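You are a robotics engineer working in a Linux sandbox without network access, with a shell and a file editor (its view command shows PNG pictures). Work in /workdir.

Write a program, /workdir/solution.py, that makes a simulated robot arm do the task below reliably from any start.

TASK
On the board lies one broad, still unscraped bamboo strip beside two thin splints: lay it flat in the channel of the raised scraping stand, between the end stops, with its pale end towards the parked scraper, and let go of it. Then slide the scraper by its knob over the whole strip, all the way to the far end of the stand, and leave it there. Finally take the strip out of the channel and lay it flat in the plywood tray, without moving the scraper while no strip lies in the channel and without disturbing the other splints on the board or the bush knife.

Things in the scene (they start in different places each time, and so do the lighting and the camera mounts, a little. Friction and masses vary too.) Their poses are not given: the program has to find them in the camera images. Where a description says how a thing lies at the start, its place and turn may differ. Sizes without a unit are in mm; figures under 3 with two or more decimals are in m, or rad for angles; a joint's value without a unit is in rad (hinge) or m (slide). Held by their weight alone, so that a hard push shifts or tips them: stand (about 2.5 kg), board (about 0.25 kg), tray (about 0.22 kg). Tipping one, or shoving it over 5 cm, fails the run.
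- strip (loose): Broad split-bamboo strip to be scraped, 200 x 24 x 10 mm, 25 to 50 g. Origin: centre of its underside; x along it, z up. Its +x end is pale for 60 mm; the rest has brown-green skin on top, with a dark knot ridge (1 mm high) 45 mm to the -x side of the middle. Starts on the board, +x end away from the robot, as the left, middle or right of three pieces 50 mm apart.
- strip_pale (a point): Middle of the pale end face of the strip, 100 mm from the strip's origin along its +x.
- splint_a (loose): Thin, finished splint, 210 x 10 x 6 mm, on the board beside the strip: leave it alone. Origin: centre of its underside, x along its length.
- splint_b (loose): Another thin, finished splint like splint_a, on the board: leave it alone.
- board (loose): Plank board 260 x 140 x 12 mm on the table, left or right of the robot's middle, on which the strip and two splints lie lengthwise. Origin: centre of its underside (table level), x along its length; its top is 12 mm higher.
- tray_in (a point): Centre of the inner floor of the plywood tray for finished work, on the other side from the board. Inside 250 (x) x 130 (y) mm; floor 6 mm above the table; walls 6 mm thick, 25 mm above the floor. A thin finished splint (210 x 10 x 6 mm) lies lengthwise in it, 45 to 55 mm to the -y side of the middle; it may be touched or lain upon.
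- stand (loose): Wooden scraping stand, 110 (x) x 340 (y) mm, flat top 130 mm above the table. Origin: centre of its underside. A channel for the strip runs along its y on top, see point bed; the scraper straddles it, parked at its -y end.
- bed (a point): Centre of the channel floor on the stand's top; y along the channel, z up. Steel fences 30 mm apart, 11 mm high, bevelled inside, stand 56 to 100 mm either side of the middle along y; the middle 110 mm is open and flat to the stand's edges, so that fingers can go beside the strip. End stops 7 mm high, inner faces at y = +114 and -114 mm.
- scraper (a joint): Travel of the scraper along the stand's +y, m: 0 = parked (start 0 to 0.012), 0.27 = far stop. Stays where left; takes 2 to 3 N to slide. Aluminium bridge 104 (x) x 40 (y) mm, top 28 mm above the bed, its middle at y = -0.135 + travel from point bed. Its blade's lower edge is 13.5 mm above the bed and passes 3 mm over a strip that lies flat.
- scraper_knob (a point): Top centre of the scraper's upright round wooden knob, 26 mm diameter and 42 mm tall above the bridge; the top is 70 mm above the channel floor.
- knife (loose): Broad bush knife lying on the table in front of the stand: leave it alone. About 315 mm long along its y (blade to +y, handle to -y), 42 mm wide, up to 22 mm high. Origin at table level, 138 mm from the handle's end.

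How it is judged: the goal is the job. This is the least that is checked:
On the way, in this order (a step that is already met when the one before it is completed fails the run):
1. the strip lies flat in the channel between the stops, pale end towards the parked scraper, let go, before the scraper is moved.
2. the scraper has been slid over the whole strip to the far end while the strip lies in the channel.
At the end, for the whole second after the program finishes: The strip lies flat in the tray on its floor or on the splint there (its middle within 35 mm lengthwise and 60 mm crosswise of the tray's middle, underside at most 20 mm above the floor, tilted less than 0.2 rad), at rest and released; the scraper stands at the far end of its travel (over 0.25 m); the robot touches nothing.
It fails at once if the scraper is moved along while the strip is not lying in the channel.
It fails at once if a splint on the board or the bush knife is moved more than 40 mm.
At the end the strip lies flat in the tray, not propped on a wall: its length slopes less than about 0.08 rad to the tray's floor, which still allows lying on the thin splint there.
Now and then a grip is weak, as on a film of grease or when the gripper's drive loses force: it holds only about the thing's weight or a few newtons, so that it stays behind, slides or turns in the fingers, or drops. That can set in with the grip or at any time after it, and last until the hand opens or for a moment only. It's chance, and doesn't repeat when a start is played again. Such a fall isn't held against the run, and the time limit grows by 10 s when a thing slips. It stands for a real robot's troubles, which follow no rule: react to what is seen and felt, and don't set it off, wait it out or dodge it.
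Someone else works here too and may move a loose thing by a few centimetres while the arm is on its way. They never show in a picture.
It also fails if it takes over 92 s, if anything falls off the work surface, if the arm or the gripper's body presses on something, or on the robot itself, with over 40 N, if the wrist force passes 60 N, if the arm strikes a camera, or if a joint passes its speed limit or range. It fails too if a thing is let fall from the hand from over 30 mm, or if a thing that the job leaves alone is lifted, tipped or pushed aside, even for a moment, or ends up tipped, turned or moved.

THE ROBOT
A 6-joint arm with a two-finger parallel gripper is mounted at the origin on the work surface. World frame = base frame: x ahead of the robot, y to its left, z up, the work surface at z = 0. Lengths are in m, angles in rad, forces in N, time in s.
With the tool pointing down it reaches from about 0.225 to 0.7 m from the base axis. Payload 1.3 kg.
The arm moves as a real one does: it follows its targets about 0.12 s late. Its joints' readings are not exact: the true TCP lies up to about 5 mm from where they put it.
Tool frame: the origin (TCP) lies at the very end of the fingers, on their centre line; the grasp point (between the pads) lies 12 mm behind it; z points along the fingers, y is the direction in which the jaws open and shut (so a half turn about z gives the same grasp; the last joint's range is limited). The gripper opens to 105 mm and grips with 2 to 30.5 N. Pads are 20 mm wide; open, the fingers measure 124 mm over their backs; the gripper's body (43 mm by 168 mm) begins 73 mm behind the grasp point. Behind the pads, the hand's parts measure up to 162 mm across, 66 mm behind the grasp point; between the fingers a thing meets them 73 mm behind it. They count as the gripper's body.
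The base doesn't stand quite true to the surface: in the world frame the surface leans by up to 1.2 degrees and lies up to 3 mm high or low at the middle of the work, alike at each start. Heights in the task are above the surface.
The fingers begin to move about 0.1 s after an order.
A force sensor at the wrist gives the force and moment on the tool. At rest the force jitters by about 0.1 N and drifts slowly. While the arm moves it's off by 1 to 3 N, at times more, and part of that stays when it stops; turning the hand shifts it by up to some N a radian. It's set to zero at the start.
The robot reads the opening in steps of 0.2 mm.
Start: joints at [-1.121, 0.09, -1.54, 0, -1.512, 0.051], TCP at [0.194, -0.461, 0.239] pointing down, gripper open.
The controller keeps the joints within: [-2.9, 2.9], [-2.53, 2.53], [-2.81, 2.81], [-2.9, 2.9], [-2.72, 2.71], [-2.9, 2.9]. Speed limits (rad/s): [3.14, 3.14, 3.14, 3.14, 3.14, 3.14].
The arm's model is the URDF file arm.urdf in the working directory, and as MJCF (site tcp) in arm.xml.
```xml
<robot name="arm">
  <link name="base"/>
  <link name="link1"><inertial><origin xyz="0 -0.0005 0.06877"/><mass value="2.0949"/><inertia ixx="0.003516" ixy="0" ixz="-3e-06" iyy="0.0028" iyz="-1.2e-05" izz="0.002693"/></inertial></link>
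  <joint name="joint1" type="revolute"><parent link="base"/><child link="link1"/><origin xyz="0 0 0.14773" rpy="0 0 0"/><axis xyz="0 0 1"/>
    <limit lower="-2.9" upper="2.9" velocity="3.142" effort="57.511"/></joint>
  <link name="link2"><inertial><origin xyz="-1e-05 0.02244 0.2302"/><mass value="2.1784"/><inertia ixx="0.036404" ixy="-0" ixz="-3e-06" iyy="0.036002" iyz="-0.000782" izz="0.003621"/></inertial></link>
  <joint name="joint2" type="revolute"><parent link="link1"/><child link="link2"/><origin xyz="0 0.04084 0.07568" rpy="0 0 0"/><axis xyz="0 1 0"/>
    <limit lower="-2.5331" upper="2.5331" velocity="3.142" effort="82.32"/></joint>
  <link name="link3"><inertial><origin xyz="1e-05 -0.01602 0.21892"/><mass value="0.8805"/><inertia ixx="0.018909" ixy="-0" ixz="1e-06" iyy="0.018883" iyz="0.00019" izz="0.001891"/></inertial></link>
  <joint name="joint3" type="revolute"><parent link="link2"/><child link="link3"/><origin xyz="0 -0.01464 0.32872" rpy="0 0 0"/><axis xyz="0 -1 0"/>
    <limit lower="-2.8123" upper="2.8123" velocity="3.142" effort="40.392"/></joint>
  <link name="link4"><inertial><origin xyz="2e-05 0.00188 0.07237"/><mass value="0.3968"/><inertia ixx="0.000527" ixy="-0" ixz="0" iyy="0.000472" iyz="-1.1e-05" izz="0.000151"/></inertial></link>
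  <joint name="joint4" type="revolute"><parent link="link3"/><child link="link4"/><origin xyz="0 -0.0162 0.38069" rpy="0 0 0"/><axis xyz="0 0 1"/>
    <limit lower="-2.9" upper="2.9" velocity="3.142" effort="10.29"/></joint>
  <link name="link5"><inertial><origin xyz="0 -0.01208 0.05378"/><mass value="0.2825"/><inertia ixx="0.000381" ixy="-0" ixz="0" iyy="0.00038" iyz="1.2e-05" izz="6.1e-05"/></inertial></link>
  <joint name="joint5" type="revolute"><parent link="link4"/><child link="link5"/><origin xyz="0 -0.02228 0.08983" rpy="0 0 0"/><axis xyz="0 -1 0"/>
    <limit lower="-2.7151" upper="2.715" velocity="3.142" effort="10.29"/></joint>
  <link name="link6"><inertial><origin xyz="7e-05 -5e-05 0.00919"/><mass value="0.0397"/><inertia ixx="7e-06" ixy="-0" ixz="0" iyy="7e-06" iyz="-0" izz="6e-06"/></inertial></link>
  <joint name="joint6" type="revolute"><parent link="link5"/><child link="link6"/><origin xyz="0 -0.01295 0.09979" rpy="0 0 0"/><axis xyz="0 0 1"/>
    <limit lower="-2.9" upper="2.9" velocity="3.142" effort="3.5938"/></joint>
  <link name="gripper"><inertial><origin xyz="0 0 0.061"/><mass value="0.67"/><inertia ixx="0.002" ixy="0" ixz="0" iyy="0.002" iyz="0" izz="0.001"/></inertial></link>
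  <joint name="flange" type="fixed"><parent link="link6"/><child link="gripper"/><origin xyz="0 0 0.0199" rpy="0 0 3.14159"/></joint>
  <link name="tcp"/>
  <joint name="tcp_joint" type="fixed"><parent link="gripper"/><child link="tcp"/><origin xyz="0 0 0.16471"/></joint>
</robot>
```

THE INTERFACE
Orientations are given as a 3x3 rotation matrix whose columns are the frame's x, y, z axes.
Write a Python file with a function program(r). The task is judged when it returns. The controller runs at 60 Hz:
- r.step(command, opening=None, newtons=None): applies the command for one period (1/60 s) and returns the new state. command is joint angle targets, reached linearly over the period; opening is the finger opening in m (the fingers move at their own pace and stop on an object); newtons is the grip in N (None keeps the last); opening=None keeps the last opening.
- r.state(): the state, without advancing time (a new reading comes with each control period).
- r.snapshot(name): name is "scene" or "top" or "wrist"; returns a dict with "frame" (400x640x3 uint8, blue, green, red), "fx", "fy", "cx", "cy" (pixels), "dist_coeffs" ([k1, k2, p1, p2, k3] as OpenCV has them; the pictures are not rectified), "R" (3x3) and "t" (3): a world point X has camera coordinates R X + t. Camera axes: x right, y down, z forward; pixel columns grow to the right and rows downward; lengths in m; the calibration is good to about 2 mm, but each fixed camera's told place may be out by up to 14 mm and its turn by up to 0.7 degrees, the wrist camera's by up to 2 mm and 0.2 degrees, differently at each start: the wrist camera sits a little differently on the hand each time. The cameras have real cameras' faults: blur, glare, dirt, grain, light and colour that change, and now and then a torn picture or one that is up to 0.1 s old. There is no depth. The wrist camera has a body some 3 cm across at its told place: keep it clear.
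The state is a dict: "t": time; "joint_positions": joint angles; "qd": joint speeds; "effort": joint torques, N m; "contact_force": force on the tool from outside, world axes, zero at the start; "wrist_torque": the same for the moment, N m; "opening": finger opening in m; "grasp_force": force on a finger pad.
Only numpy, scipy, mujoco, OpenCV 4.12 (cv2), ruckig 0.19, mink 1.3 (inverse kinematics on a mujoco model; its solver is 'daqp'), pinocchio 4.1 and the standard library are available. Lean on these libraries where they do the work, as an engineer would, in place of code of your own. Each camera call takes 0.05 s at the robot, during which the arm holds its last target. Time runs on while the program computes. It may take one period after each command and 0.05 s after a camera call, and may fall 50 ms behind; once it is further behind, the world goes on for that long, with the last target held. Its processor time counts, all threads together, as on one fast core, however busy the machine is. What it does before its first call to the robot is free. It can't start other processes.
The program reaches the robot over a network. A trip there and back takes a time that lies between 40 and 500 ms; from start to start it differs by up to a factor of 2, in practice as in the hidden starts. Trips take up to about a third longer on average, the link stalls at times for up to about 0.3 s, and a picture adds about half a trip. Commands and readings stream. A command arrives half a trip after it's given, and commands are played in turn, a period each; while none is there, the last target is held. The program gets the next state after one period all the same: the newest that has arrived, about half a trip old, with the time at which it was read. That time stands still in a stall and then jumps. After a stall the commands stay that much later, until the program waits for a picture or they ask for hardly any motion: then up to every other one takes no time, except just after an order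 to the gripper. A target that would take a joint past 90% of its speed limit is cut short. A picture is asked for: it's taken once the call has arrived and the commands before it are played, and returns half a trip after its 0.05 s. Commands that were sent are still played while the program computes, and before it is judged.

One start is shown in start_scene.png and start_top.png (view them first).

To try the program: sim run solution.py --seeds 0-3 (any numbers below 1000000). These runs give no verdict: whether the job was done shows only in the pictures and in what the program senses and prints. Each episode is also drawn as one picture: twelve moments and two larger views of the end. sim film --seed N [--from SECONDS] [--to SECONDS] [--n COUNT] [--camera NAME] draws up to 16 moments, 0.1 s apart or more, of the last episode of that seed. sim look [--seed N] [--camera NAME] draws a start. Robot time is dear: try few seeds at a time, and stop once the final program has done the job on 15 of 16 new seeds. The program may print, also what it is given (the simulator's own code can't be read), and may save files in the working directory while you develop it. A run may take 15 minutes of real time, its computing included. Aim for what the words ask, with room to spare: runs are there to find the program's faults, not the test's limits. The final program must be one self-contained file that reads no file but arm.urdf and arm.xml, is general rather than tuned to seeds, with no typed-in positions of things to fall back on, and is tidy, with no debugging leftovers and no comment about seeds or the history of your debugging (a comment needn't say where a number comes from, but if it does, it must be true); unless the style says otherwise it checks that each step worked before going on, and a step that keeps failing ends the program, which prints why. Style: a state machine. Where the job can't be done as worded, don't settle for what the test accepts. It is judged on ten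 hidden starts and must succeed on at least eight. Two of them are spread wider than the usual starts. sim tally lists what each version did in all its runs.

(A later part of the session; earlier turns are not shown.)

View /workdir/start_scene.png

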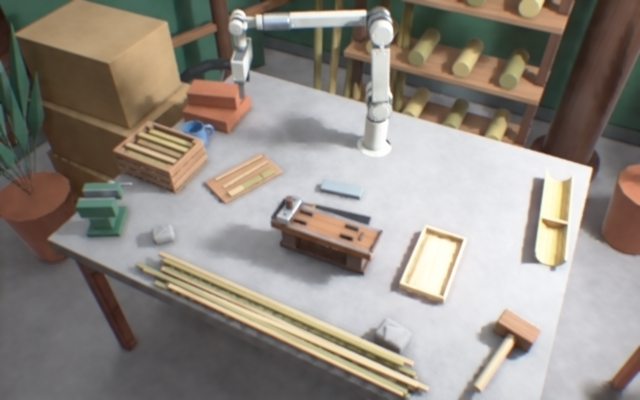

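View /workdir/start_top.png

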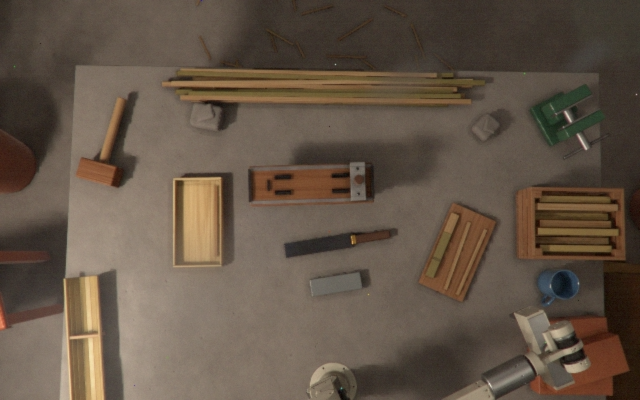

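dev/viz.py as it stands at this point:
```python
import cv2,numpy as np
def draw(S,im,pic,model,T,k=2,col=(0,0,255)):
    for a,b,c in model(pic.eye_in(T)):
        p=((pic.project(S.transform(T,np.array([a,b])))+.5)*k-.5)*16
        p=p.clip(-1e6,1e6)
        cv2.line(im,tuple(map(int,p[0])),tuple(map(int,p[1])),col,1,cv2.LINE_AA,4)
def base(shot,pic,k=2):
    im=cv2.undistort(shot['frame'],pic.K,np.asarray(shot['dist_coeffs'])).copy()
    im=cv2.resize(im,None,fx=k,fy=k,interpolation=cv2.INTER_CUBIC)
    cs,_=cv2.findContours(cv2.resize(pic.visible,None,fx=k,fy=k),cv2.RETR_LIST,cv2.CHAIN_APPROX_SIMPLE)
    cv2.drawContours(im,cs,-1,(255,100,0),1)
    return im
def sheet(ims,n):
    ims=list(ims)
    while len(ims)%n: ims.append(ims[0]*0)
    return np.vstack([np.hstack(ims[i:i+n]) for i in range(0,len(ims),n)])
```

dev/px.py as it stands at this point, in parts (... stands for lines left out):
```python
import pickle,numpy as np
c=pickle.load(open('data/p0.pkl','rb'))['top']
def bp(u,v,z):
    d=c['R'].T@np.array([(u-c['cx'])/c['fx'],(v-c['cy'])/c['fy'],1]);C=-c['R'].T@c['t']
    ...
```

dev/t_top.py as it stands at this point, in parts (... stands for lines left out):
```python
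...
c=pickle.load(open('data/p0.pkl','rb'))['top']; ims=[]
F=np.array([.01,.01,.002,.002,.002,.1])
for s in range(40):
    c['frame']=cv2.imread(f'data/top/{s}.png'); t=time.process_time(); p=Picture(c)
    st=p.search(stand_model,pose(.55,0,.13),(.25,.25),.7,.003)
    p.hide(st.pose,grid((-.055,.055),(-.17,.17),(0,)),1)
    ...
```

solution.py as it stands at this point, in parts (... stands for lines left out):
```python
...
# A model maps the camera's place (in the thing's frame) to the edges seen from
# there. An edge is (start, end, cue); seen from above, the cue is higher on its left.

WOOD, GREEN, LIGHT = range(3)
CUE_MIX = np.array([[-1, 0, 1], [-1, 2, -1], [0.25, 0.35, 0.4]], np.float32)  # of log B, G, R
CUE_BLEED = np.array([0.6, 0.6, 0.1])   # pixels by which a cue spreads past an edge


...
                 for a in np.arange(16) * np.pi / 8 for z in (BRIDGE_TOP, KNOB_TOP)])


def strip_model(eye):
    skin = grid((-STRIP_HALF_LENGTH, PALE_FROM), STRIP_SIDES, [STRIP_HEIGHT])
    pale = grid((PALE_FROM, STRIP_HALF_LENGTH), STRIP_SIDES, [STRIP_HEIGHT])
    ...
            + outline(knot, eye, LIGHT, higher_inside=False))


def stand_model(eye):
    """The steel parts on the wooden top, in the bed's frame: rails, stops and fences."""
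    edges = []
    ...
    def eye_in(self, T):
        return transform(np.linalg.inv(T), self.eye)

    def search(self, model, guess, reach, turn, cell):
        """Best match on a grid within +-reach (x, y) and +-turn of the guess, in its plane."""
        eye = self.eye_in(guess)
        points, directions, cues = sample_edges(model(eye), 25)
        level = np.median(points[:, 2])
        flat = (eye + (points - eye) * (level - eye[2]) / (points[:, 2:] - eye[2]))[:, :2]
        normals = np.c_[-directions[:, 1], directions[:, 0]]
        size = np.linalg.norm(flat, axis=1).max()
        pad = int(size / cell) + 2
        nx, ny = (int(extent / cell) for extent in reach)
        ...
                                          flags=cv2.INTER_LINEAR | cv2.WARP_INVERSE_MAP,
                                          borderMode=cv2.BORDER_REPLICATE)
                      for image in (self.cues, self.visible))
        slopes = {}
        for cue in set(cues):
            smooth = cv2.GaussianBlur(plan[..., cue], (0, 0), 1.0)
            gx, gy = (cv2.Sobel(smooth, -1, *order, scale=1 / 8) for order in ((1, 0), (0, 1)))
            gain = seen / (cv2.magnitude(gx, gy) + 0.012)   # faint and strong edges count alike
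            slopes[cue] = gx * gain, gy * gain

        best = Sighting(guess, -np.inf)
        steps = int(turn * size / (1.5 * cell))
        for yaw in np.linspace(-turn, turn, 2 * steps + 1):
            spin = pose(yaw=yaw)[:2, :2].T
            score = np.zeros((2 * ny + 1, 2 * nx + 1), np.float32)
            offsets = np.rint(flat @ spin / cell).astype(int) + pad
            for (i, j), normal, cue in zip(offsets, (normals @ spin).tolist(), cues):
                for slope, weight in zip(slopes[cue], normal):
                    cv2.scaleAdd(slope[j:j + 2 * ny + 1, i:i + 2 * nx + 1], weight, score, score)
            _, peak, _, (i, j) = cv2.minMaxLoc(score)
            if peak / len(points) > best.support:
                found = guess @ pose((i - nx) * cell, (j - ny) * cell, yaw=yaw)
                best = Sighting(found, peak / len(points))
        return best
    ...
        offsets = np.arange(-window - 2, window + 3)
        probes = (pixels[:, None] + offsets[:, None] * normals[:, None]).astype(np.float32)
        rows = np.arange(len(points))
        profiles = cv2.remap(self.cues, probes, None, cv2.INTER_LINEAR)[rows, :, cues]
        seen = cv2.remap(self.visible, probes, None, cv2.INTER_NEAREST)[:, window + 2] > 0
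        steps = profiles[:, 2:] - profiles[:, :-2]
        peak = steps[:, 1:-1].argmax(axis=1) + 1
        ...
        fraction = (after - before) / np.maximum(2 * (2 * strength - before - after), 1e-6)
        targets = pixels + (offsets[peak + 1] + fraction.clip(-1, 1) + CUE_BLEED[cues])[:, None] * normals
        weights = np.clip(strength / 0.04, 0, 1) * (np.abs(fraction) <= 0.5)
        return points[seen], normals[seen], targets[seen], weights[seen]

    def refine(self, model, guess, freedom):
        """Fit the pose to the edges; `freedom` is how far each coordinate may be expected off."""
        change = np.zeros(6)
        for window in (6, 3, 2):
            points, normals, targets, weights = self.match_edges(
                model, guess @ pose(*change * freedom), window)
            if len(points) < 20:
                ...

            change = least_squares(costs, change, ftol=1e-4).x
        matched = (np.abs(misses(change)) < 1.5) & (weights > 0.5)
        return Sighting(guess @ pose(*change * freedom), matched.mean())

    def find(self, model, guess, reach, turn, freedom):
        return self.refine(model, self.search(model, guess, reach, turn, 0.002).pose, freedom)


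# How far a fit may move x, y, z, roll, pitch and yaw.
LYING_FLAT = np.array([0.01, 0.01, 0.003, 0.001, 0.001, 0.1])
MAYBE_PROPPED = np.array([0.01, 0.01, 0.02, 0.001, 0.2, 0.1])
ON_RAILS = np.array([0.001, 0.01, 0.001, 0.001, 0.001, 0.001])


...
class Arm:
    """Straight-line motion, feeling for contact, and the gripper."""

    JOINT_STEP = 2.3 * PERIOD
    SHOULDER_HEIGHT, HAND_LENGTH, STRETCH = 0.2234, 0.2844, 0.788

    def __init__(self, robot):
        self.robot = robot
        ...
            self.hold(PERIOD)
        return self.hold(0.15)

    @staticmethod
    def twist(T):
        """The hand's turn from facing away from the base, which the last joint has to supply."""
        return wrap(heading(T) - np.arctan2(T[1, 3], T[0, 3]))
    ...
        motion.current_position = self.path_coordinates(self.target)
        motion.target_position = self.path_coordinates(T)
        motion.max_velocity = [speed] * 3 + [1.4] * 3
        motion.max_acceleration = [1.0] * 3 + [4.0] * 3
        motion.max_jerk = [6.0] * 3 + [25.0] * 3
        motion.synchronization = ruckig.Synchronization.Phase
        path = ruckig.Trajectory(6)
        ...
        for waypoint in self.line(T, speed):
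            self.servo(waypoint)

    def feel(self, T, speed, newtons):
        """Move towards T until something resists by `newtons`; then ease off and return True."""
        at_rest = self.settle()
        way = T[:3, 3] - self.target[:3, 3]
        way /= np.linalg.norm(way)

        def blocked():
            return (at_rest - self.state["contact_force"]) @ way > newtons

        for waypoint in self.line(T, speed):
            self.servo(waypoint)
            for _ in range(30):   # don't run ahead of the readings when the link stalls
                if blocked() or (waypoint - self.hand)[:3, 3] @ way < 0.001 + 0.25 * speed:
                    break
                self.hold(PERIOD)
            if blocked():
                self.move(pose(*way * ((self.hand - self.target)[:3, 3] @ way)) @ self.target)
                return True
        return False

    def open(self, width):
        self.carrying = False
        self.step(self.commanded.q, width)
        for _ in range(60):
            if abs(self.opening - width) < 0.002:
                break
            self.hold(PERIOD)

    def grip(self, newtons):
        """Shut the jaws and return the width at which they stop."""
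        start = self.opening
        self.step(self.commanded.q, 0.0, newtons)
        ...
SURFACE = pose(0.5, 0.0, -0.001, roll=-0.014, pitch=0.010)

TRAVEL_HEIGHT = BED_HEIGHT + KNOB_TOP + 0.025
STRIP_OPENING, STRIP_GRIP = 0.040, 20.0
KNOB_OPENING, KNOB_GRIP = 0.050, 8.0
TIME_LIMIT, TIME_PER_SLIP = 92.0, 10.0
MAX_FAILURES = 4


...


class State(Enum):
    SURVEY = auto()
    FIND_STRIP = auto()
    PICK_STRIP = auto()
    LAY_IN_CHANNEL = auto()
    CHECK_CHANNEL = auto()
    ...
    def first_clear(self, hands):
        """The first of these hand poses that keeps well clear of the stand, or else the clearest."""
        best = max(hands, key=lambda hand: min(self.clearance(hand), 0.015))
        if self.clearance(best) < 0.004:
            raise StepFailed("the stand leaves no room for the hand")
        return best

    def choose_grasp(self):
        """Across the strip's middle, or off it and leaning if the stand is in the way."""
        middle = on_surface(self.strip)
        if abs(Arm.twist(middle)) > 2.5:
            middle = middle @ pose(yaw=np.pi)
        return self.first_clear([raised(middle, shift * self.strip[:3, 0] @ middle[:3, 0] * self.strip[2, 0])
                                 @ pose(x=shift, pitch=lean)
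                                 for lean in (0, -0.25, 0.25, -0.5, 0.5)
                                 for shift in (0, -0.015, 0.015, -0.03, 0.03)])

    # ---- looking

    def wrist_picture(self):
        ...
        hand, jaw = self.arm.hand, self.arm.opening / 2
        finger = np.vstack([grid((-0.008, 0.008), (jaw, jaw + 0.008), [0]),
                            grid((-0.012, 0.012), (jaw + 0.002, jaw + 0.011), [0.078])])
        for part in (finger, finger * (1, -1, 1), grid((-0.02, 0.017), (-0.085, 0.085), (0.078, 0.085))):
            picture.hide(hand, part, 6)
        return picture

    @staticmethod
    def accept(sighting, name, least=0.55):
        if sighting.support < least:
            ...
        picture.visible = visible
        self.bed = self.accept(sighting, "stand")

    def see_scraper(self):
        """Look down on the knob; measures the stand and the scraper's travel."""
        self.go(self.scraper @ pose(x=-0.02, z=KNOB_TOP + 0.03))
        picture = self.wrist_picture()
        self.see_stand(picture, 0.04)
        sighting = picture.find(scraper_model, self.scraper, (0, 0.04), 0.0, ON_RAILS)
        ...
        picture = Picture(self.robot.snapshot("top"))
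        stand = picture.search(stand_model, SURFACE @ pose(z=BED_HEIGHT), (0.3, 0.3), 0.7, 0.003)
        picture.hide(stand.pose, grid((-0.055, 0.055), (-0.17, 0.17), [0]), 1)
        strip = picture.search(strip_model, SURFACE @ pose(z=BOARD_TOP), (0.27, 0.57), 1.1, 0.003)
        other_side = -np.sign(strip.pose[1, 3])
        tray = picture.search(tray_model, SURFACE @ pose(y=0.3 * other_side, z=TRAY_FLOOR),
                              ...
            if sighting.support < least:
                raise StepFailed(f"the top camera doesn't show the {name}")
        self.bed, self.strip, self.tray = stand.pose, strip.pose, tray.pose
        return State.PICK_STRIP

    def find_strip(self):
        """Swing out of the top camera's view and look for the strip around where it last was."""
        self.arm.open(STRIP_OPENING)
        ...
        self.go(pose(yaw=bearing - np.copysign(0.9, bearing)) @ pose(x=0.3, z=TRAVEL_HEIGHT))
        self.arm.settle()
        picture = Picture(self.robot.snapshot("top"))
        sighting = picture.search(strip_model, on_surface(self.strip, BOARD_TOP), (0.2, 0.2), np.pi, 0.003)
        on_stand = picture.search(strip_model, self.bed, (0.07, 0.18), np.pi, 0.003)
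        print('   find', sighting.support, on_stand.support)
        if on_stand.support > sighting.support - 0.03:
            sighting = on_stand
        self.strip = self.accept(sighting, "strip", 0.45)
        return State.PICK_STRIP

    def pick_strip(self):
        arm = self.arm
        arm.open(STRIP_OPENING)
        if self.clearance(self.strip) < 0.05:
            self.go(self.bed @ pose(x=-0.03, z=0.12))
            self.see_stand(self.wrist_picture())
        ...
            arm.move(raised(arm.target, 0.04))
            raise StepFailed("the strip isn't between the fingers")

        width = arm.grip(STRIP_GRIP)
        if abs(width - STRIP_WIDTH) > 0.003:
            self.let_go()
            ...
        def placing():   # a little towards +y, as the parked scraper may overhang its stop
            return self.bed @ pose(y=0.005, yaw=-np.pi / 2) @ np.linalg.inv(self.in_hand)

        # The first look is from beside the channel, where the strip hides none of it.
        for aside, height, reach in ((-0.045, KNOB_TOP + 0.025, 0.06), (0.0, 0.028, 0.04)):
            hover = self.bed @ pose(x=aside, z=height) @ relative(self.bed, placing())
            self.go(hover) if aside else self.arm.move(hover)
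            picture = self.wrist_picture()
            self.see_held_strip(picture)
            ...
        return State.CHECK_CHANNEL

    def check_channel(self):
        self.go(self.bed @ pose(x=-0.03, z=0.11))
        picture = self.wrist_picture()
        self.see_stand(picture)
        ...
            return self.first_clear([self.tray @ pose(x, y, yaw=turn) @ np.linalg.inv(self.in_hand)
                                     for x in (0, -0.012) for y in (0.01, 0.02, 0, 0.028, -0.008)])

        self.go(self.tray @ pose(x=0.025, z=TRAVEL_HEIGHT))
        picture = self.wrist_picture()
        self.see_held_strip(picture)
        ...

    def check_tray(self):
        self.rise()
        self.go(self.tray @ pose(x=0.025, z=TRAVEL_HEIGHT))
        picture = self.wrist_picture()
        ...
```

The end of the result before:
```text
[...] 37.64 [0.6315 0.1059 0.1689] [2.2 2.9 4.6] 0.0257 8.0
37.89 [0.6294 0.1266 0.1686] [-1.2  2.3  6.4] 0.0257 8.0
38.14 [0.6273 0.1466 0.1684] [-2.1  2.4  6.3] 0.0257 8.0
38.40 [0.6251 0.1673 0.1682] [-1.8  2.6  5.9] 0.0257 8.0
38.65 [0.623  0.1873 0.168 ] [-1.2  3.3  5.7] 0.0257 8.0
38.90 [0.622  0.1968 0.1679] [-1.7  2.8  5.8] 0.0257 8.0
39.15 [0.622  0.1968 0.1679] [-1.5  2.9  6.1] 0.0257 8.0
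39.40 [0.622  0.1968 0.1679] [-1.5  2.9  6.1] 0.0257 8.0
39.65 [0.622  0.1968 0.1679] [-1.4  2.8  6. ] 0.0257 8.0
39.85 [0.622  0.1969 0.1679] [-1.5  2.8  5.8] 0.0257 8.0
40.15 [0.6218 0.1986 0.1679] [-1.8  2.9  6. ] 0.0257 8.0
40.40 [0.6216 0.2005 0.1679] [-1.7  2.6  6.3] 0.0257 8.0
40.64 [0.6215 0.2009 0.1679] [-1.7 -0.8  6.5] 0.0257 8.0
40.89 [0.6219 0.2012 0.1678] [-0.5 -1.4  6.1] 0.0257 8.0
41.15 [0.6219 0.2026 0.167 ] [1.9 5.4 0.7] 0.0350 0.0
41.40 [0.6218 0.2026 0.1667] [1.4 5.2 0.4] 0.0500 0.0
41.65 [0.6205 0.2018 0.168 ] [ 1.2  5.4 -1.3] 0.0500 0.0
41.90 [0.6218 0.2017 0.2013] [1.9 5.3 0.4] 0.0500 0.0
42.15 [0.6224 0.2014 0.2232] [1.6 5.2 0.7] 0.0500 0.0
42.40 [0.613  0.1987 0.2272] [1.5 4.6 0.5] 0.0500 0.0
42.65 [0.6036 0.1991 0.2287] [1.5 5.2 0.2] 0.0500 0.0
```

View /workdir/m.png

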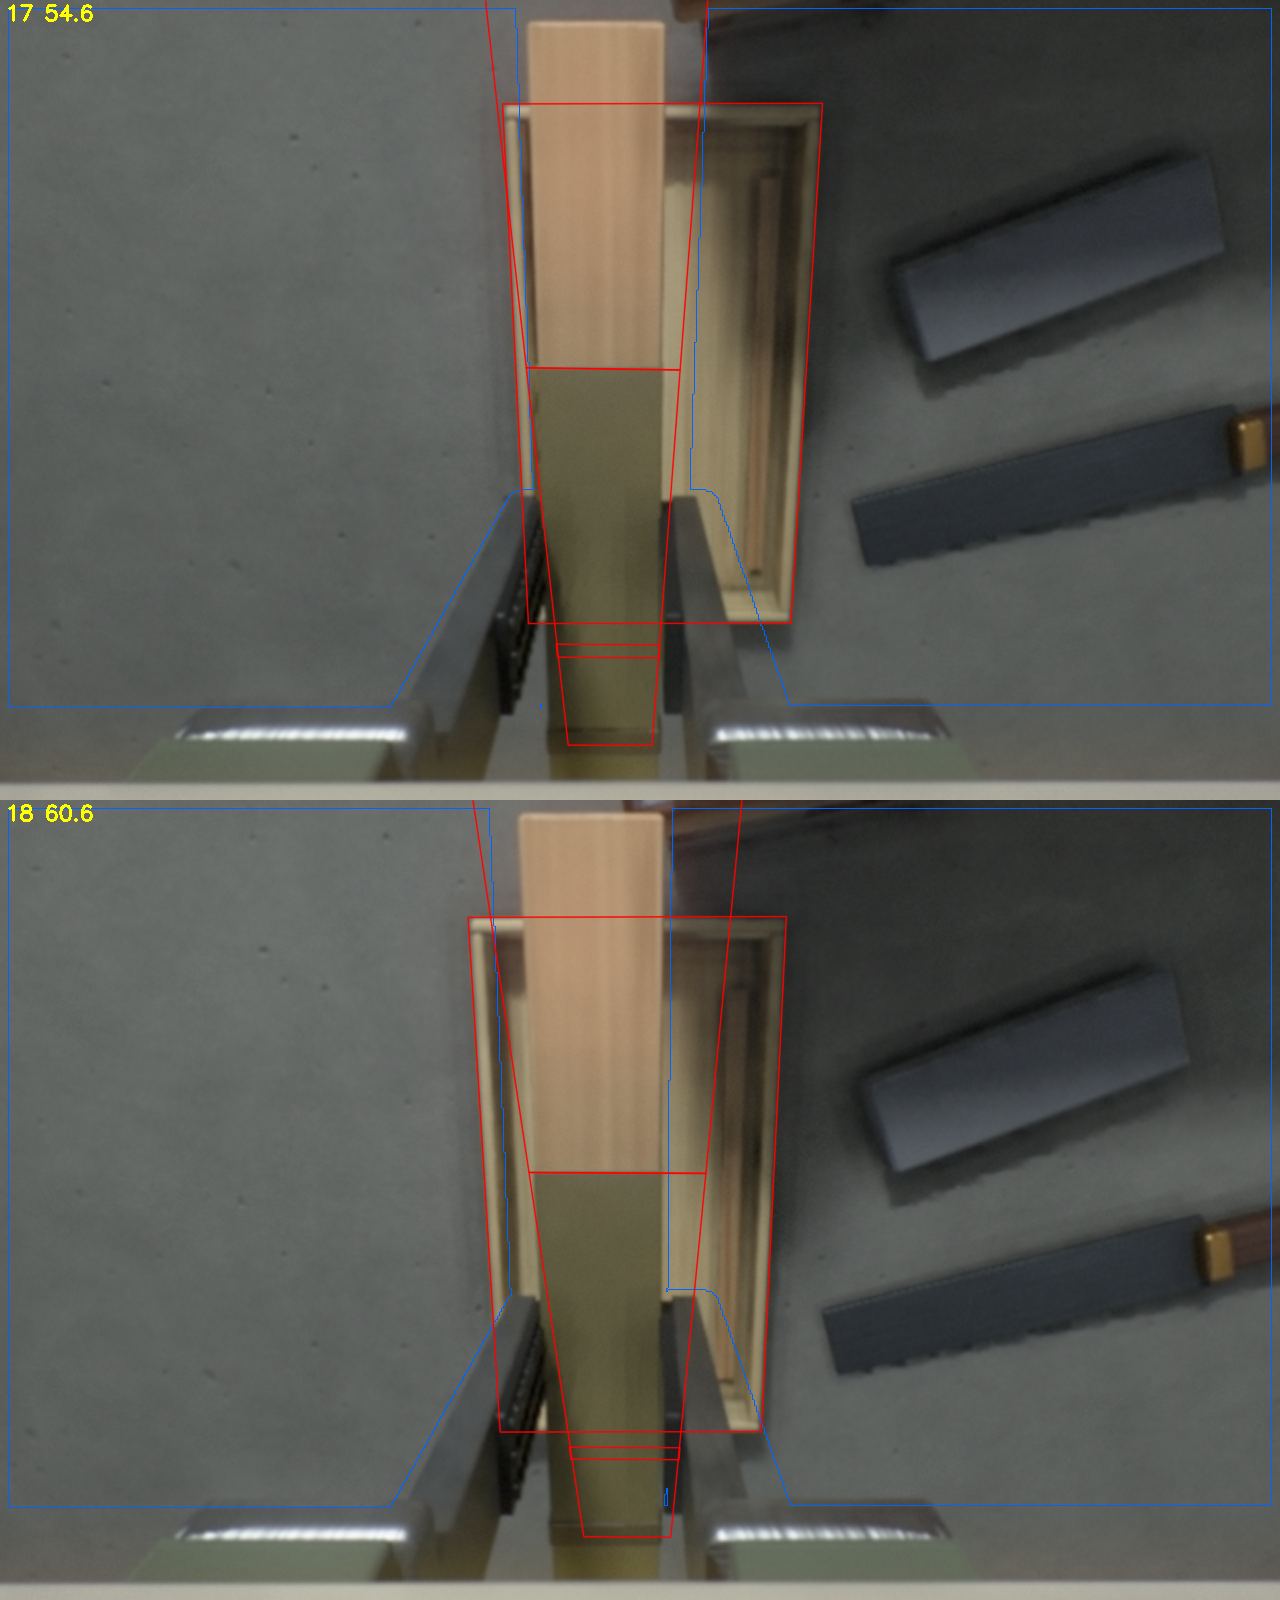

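```bash
cd /workdir; python3 - <<'E'
s=open('solution.py').read()
def rep(a,b):
    global s
    assert s.count(a)==1,(s.count(a),a)
    s=s.replace(a,b)
def between(a,b,new):
    global s
    i=s.index(a); j=s.index(b,i); s=s[:i]+new+s[j:]
rep("WOOD, GREEN, LIGHT = range(3)\n","WOOD, GREEN, LIGHT, ANY = range(4)   # ANY: just a change from the colour on the left\n")
rep("np.array([0.6, 0.6, 0.1])","np.array([0.6, 0.3, 0.1, -0.3])")
between("def strip_model","def stand_model",'''def strip_patch(x_from, x_to):
    return grid((x_from, x_to), STRIP_SIDES, [STRIP_HEIGHT])


def strip_model(eye):
    """What shows on any background: the outline, the knot and the end of the skin."""
    right, left = grid([PALE_FROM], STRIP_SIDES, [STRIP_HEIGHT])
    return (outline(strip_patch(-STRIP_HALF_LENGTH, STRIP_HALF_LENGTH), eye, ANY)
            + outline(strip_patch(-0.048, -0.042), eye, LIGHT, higher_inside=False)
            + [(right, left, GREEN), (left, right, LIGHT)])


def coloured_strip_model(eye):
    """The strip with its green and pale parts, which tell it from other slats."""
    return (strip_model(eye) + outline(strip_patch(-STRIP_HALF_LENGTH, PALE_FROM), eye, GREEN)
            + outline(strip_patch(PALE_FROM, STRIP_HALF_LENGTH), eye, LIGHT))


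''')
between("        slopes = {}\n","        best = Sighting",'''        smooth = cv2.GaussianBlur(plan, (0, 0), 1.0)
        gradient = (cv2.Sobel(smooth, -1, 1, 0) + 1j * cv2.Sobel(smooth, -1, 0, 1)) * seen[..., None]
        fields = {}
        for cue in set(cues):   # scaled so that faint and strong edges count much alike
            if cue == ANY:      # squaring makes opposite gradients equal
                field = np.sum(gradient ** 2, axis=2) / (np.sum(np.abs(gradient) ** 2, axis=2) + 0.04)
            else:
                field = gradient[..., cue] / (np.abs(gradient[..., cue]) + 0.1)
            fields[cue] = field.real.astype(np.float32), field.imag.astype(np.float32)

''')
rep("        normals = np.c_[-directions[:, 1], directions[:, 0]]\n","        normals = 1j * directions[:, 0] - directions[:, 1]\n")
between("            for (i, j), normal, cue in zip(offsets","            _, peak",'''            wanted = (normals * np.exp(1j * yaw)) ** np.where(cues == ANY, 2, 1)
            for (i, j), normal, cue in zip(offsets, wanted, cues):
                for field, weight in zip(fields[cue], (normal.real, normal.imag)):
                    cv2.scaleAdd(field[j:j + 2 * ny + 1, i:i + 2 * nx + 1], weight, score, score)
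''')
rep('''        profiles = cv2.remap(self.cues, probes, None, cv2.INTER_LINEAR)[rows, :, cues]
''','''        colours = cv2.remap(self.cues, probes, None, cv2.INTER_LINEAR)
        likeness = -0.3 * np.tanh(np.linalg.norm(colours - colours[:, -1:], axis=2) / 0.3)
        profiles = np.dstack([colours, likeness])[rows, :, cues]
''')
rep("return points[seen], normals[seen], targets[seen], weights[seen]","return points[seen], cues[seen], normals[seen], targets[seen], weights[seen]")
rep("points, normals, targets, weights = self","points, cues, normals, targets, weights = self")
rep("        return Sighting(guess @ pose(*change * freedom), matched.mean())","""        all_cues = {cue for _, _, cue in model(self.eye_in(guess))}
        shares = [matched[cues == cue].mean() if cue in cues else 0.0 for cue in all_cues]
        return Sighting(guess @ pose(*change * freedom), np.mean(shares))""")
between("    def find(self","\n\n# How far",'''    def find(self, model, guess, reach, turn, freedom):
        return self.refine(model, self.search(model, guess, reach, turn).pose, freedom)

    def find_strip(self, guess, reach, turn, freedom):
        return self.refine(strip_model, self.search(coloured_strip_model, guess, reach, turn).pose, freedom)
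''')
rep("def search(self, model, guess, reach, turn, cell):","def search(self, model, guess, reach, turn, cell=0.002):")
rep("ON_RAILS =","SAME_HEIGHT = np.array([0.01, 0.01, 0.0001, 0.001, 0.001, 0.1])\nTURNED_IN_JAWS = np.array([0.01, 0.0005, 0.001, 0.001, 0.1, 0.005])\nON_RAILS =")
rep("[1.0] * 3 + [4.0] * 3","[1.3] * 3 + [5.0] * 3"); rep("[6.0] * 3 + [25.0] * 3","[9.0] * 3 + [35.0] * 3")
between("    def feel(","    def open(",'''    def feel(self, T, speed, newtons):
        """Move towards T, giving way to side loads, until something resists by `newtons`.

        Returns whether something did; the target is then drawn back to where the hand is.
        """
        at_rest = self.settle()
        way = T[:3, 3] - self.target[:3, 3]
        way /= np.linalg.norm(way)
        given = np.zeros(3)

        def resistance():
            return (at_rest - self.state["contact_force"]) @ way

        def lead():
            return (self.target - self.hand)[:3, 3] @ way

        for waypoint in self.line(T, speed):
            side_load = self.state["contact_force"] - at_rest + resistance() * way
            given += (side_load - side_load.clip(-1.5, 1.5)) * self.GIVE * PERIOD
            self.servo(pose(*given.clip(-0.004, 0.004)) @ waypoint)
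            for _ in range(30):   # don't run ahead of the readings when the link stalls
                if resistance() > newtons or lead() < 0.001 + 0.3 * speed:
                    break
                self.hold(PERIOD)
            if resistance() > newtons:
                self.move(pose(*-lead() * way) @ self.target)
                return True
        return False

''')
rep("    JOINT_STEP = 2.3 * PERIOD\n","    JOINT_STEP = 2.3 * PERIOD\n    GIVE = 0.0004   # m/s for each newton of side load\n")
between("    def choose_grasp","    # ---- looking",'''    def choose_grasp(self):
        """Across the strip's middle, or off it and leaning if the stand is in the way."""
        middle = self.strip if abs(Arm.twist(self.strip)) < 2.5 else self.strip @ pose(yaw=np.pi)
        grasps = [middle @ pose(x=shift, pitch=lean) for lean in (0, -0.25, 0.25, -0.5, 0.5)
                  for shift in (0, -0.015, 0.015, -0.03, 0.03)]
        return self.first_clear([grasp for grasp in grasps if grasp[2, 2] > np.cos(0.55)])

''')
rep('''0.015))
        if self.clearance(best) < 0.004:''','''0.015), default=None)
        if best is None or self.clearance(best) < 0.004:''')
rep('''        for part in (finger, finger * (1, -1, 1), grid((-0.02, 0.017), (-0.085, 0.085), (0.078, 0.085))):
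''','''        carriage = grid((-0.017, 0.017), (jaw + 0.004, jaw + 0.032), (0.078, 0.085))
        body = grid((-0.02, 0.02), (-0.084, 0.084), (0.085, 0.09))
        for part in (finger, finger * (1, -1, 1), carriage, carriage * (1, -1, 1), body):
''')
between("    @staticmethod\n    def fit_strip","    def see_scraper",'''    def see_strip(self, picture):
        """Measure the strip from well above; after a fall it may be propped on something."""
        def attempt(guess, freedom):
            return picture.find_strip(guess, (0.06, 0.06), 0.5, freedom)

        flat = attempt(on_surface(self.strip), LYING_FLAT)
        best = picture.refine(strip_model, flat.pose, MAYBE_PROPPED)
        for z, pitch in ((0.02, 0), (-0.02, 0), (0.01, 0.2), (0.01, -0.2), (0.05, 0.6), (0.05, -0.6)):
            if best.support < GOOD_SUPPORT:
                other = attempt(on_surface(self.strip) @ pose(z=z, pitch=pitch), MAYBE_PROPPED)
                best = other if other.support > best.support + 0.05 else best
        if abs(relative(SURFACE, best.pose)[2, 0]) < 0.06:
            best = picture.refine(strip_model, on_surface(best.pose), LYING_FLAT)
        self.strip = self.accept(best, "strip")

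    def track_strip(self, picture):
        """Measure the strip again, from close by; returns how far it has moved."""
        before = transform(self.strip, STRIP_BOX)
        self.strip = self.accept(picture.find_strip(self.strip, (0.05, 0.05), 0.4, SAME_HEIGHT), "strip")
        return np.linalg.norm(transform(self.strip, STRIP_BOX) - before, axis=1).max()

    def see_held_strip(self, picture):
        """Measure how the strip sits in the fingers, then mask it out of the picture."""
        hand = self.arm.hand
        best = picture.refine(strip_model, hand @ self.in_hand, SAME_HEIGHT)
        for pitch in (0, 0.15, -0.15, 0.3, -0.3, 0.5, -0.5):
            if best.support < GOOD_SUPPORT:
                turned = hand @ pose(pitch=pitch) @ self.in_hand
                other = picture.find_strip(turned, (0.05, 0), 0.0, TURNED_IN_JAWS)
                best = other if other.support > best.support + 0.1 else best
        self.strip = self.accept(best, "held strip")
        self.in_hand = relative(hand, self.strip)
        picture.hide(self.strip, STRIP_BOX)

    def see_stand(self, picture, reach=0.06):
        rough = picture.search(stand_model, on_surface(self.bed), (reach, reach), 0.25).pose
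        visible = picture.visible.copy()
        picture.hide(rough @ pose(y=PARKED_Y + self.travel), BRIDGE * (1, 1.5, 1))
        sighting = picture.refine(stand_model, rough, SAME_HEIGHT if self.arm.carrying else LYING_FLAT)
        picture.visible = visible
        self.bed = self.accept(sighting, "stand")

''')
rep("TIME_LIMIT, TIME_PER_SLIP = 92.0, 10.0\n","GOOD_SUPPORT = 0.8\n")
rep("    SURVEY = auto()\n","    SURVEY = auto()\n    MEASURE_STAND = auto()\n")
rep("picture.search(strip_model, SURFACE","picture.search(coloured_strip_model, SURFACE")
rep("picture.search(strip_model, on_surface","picture.search(coloured_strip_model, on_surface")
rep("picture.search(strip_model, self.bed","picture.search(coloured_strip_model, self.bed")
rep('''tray.pose
        return State.PICK_STRIP
''','''tray.pose
        return State.MEASURE_STAND

    def measure_stand(self):
        self.go(self.bed @ STAND_VIEW)
        self.see_stand(self.wrist_picture())
        return State.PICK_STRIP
''')
rep("STRIP_OPENING, STRIP_GRIP","STAND_VIEW = pose(x=-0.03, z=0.11)             # hand poses from which all of the\nTRAY_VIEW = pose(x=0.01, z=TRAVEL_HEIGHT)      # stand or the tray is in the picture\nSTRIP_OPENING, STRIP_GRIP")
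rep("self.go(self.bed @ pose(x=-0.03, z=0.11))","self.go(self.bed @ STAND_VIEW)")
s=s.replace("self.tray @ pose(x=0.025, z=TRAVEL_HEIGHT)","self.tray @ TRAY_VIEW")
rep("0.050, 8.0","0.050, 5.0")
between("        if self.clearance(self.strip) < 0.05","        width = arm.grip(STRIP_GRIP)",'''        self.go(raised(self.choose_grasp(), 0.11))
        self.see_strip(self.wrist_picture())

        for _ in range(3):   # follow the strip if it is moved meanwhile
            hold = relative(self.strip, self.choose_grasp())
            arm.move(raised(self.strip @ hold, 0.03))
            if self.track_strip(self.wrist_picture()) < 0.006:
                break
        else:
            raise StepFailed("the strip isn't seen in the same place twice")

        grasp = self.strip @ hold
        arm.move(raised(grasp, STRIP_HEIGHT + 0.005))
        if arm.feel(raised(grasp, -0.006), 0.012, 2.0):
            print('   touch', arm.hand[:3, 3], 'seen', grasp[2, 3])
            arm.move(raised(arm.target, 0.002))
        if self.track_strip(self.wrist_picture()) > 0.007:
            self.let_go()
            raise StepFailed("the strip isn't between the fingers")

''')
between("        # The first look is from beside","            picture = self.wrist_picture()",'''        for height, reach in ((KNOB_TOP + 0.025, 0.06), (0.025, 0.04)):
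            self.go(raised(placing(), height))
''')
open('solution.py','w').write(s)
E
cat > dev/t_re.py <<'E'
import sys,pickle,time; sys.path[:0]=['dev','.']
import solution as S; from solution import *; from viz import *
cv2.setNumThreads(1); np.set_printoptions(suppress=True,precision=4,linewidth=160)
def load(s):
    class R:
        state=lambda _:s['state']; step=lambda _,*a:s['state']; snapshot=lambda _,n:s['shot']
    j=Job(R()); return j,j.wrist_picture()
if __name__=='__main__':
    shots,_=pickle.load(open('data/run_6330.pkl','rb')); ims=[]
    Job.accept=staticmethod(lambda s,n,l=0:(print('%.2f'%s.support,end=' '),s.pose)[1])
    for i in (2,3,4,10,11,13,14,15,5,6,7,9,16,17,18,19):
        j,p=load(shots[i]); t=time.process_time(); im=base(shots[i]['shot'],p,1)
        j.strip=on_surface(pose(.52,-.18,.012,yaw=.25) if i<5 else pose(.63,.07,.127,yaw=-1.45)); j.in_hand=pose(y=.002,z=-.001)
        if i in(2,10,13): j.see_strip(p)
        elif i in (3,4,11,14,15): j.track_strip(p)
        else:
            if i in (7,19): j.in_hand=pose(.01,.002,-.001,pitch=.2)
            j.see_held_strip(p)
        print(i,'%.2f'%(time.process_time()-t),coordinates(j.strip),coordinates(j.in_hand))
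        draw(S,im,p,strip_model,j.strip,1); ims.append(im[:,70:570])
    cv2.imwrite('m.png',sheet(ims,4))
    c=pickle.load(open('data/p0.pkl','rb'))['top']
    for s in range(40):
        c['frame']=cv2.imread(f'data/top/{s}.png'); x=Picture(c).search(coloured_strip_model,SURFACE@pose(z=BOARD_TOP),(.27,.57),1.1,.003)
        print(s,coordinates(x.pose)[[0,1,5]].round(2),'%.2f'%x.support,end=' | ')
E
python3 dev/t_re.py
```

View /workdir/m.png

```text
0.93 2 0.05 [ 0.5144 -0.1933  0.0119 -0.0119  0.0121  0.1859] [ 0.     0.002 -0.001  0.     0.     0.   ]
0.92 3 0.03 [ 0.5149 -0.1939  0.0123 -0.0119  0.0126  0.1856] [ 0.     0.002 -0.001  0.     0.     0.   ]
1.00 4 0.03 [ 0.5149 -0.1943  0.0123 -0.0119  0.0124  0.1859] [ 0.     0.002 -0.001  0.     0.     0.   ]
0.89 10 0.05 [ 0.6342  0.0745  0.1249 -0.0114 -0.0126 -1.4699] [ 0.     0.002 -0.001  0.     0.     0.   ]
0.92 11 0.03 [ 0.6354  0.0747  0.1269 -0.0114 -0.0128 -1.4677] [ 0.     0.002 -0.001  0.     0.     0.   ]
0.92 13 0.05 [ 0.6372  0.0735  0.125  -0.0113 -0.0128 -1.4776] [ 0.     0.002 -0.001  0.     0.     0.   ]
0.78 14 0.03 [ 0.6375  0.0726  0.1267 -0.0113 -0.0129 -1.4769] [ 0.     0.002 -0.001  0.     0.     0.   ]
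0.90 15 0.03 [ 0.6376  0.0719  0.1268 -0.0113 -0.0135 -1.4777] [ 0.     0.002 -0.001  0.     0.     0.   ]
0.83 5 0.01 [ 0.5143 -0.1921  0.037  -0.0117  0.0122  0.1897] [ 0.0001  0.0022 -0.0009 -0.0001 -0.0004  0.0021]
0.97 6 0.01 [ 0.5904  0.07    0.2172 -0.0081 -0.0881 -1.4752] [ 0.0002  0.0023 -0.0011  0.      0.      0.0044]
0.97 7 0.03 [ 0.6387  0.0723  0.1441 -0.0088 -0.0598 -1.4773] [-0.0001  0.0022  0.0004  0.0007  0.0295  0.0035]
0.99 9 0.03 [ 0.6387  0.0725  0.1479 -0.0083 -0.0191 -1.4738] [-0.0006  0.0022 -0.0012 -0.      0.0698  0.0022]
0.96 16 0.01 [ 0.6391  0.0728  0.1512 -0.0114 -0.0124 -1.4738] [ 0.      0.0023 -0.0012 -0.      0.0007 -0.0036]
0.95 17 0.01 [ 0.4359  0.2627  0.2263 -0.0148  0.0079 -0.0867] [ 0.0003  0.0019 -0.0009 -0.     -0.0006 -0.0042]
0.95 18 0.05 [ 0.4411  0.2466  0.2285 -0.0151 -0.0383 -0.0801] [ 0.0006  0.002   0.0008 -0.0002 -0.0476  0.0013]
0.96 19 0.06 [ 0.4412  0.2468  0.2286 -0.0146  0.0126 -0.0783] [0.     0.002  0.0008 0.0001 0.0036 0.0027]
0 [ 0.38 -0.25 -0.55] 0.78 | 1 [ 0.51 -0.18  0.18] 0.78 | 2 [ 0.4  -0.43 -0.18] 0.77 | 3 [ 0.52  0.27 -0.27] 0.78 | 4 [0.39 0.32 0.27] 0.76 | 5 [ 0.44 -0.26 -0.05] 0.80 | 6 [0.44 0.26 0.09] 0.79 | 7 [0.38 0.46 0.32] 0.74 | 8 [ 0.36  0.23 -0.5 ] 0.78 | 9 [ 0.39 -0.33 -0.14] 0.76 | 10 [ 0.35  0.35 -0.23] 0.76 | 11 [ 0.53  0.26 -0.  ] 0.65 | 12 [ 0.55  0.35 -0.6 ] 0.74 | 13 [0.43 0.39 0.32] 0.73 | 14 [ 0.43 -0.4   0.37] 0.79 | 15 [ 0.36  0.24 -0.14] 0.75 | 16 [ 0.38  0.29 -0.18] 0.76 | 17 [ 0.47  0.43 -0.09] 0.76 | 18 [ 0.55 -0.28  0.23] 0.74 | 19 [ 0.42  0.33 -0.14] 0.74 | 20 [ 0.39 -0.37 -0.18] 0.76 | 21 [0.45 0.27 0.5 ] 0.77 | 22 [ 0.51 -0.3  -0.5 ] 0.75 | 23 [ 0.42 -0.49 -0.09] 0.75 | 24 [ 0.45 -0.35 -0.05] 0.77 | 25 [0.45 0.38 0.18] 0.75 | 26 [ 0.4  -0.31 -0.27] 0.79 | 27 [ 0.56 -0.29 -0.18] 0.79 | 28 [ 0.41 -0.33  0.23] 0.73 | 29 [ 0.44  0.33 -0.37] 0.79 | 30 [ 0.4   0.35 -0.05] 0.78 | 31 [ 0.37 -0.49 -0.27] 0.72 | 32 [0.39 0.44 0.55] 0.61 | 33 [ 0.39  0.19 -0.64] 0.71 | 34 [ 0.47 -0.44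  0.27] 0.77 | 35 [ 0.48 -0.29 -0.32] 0.80 | 36 [ 0.48  0.37 -0.14] 0.76 | 37 [ 0.48  0.35 -0.09] 0.78 | 38 [ 0.51  0.38 -0.14] 0.78 | 39 [ 0.37 -0.27  0.27] 0.75 |
```

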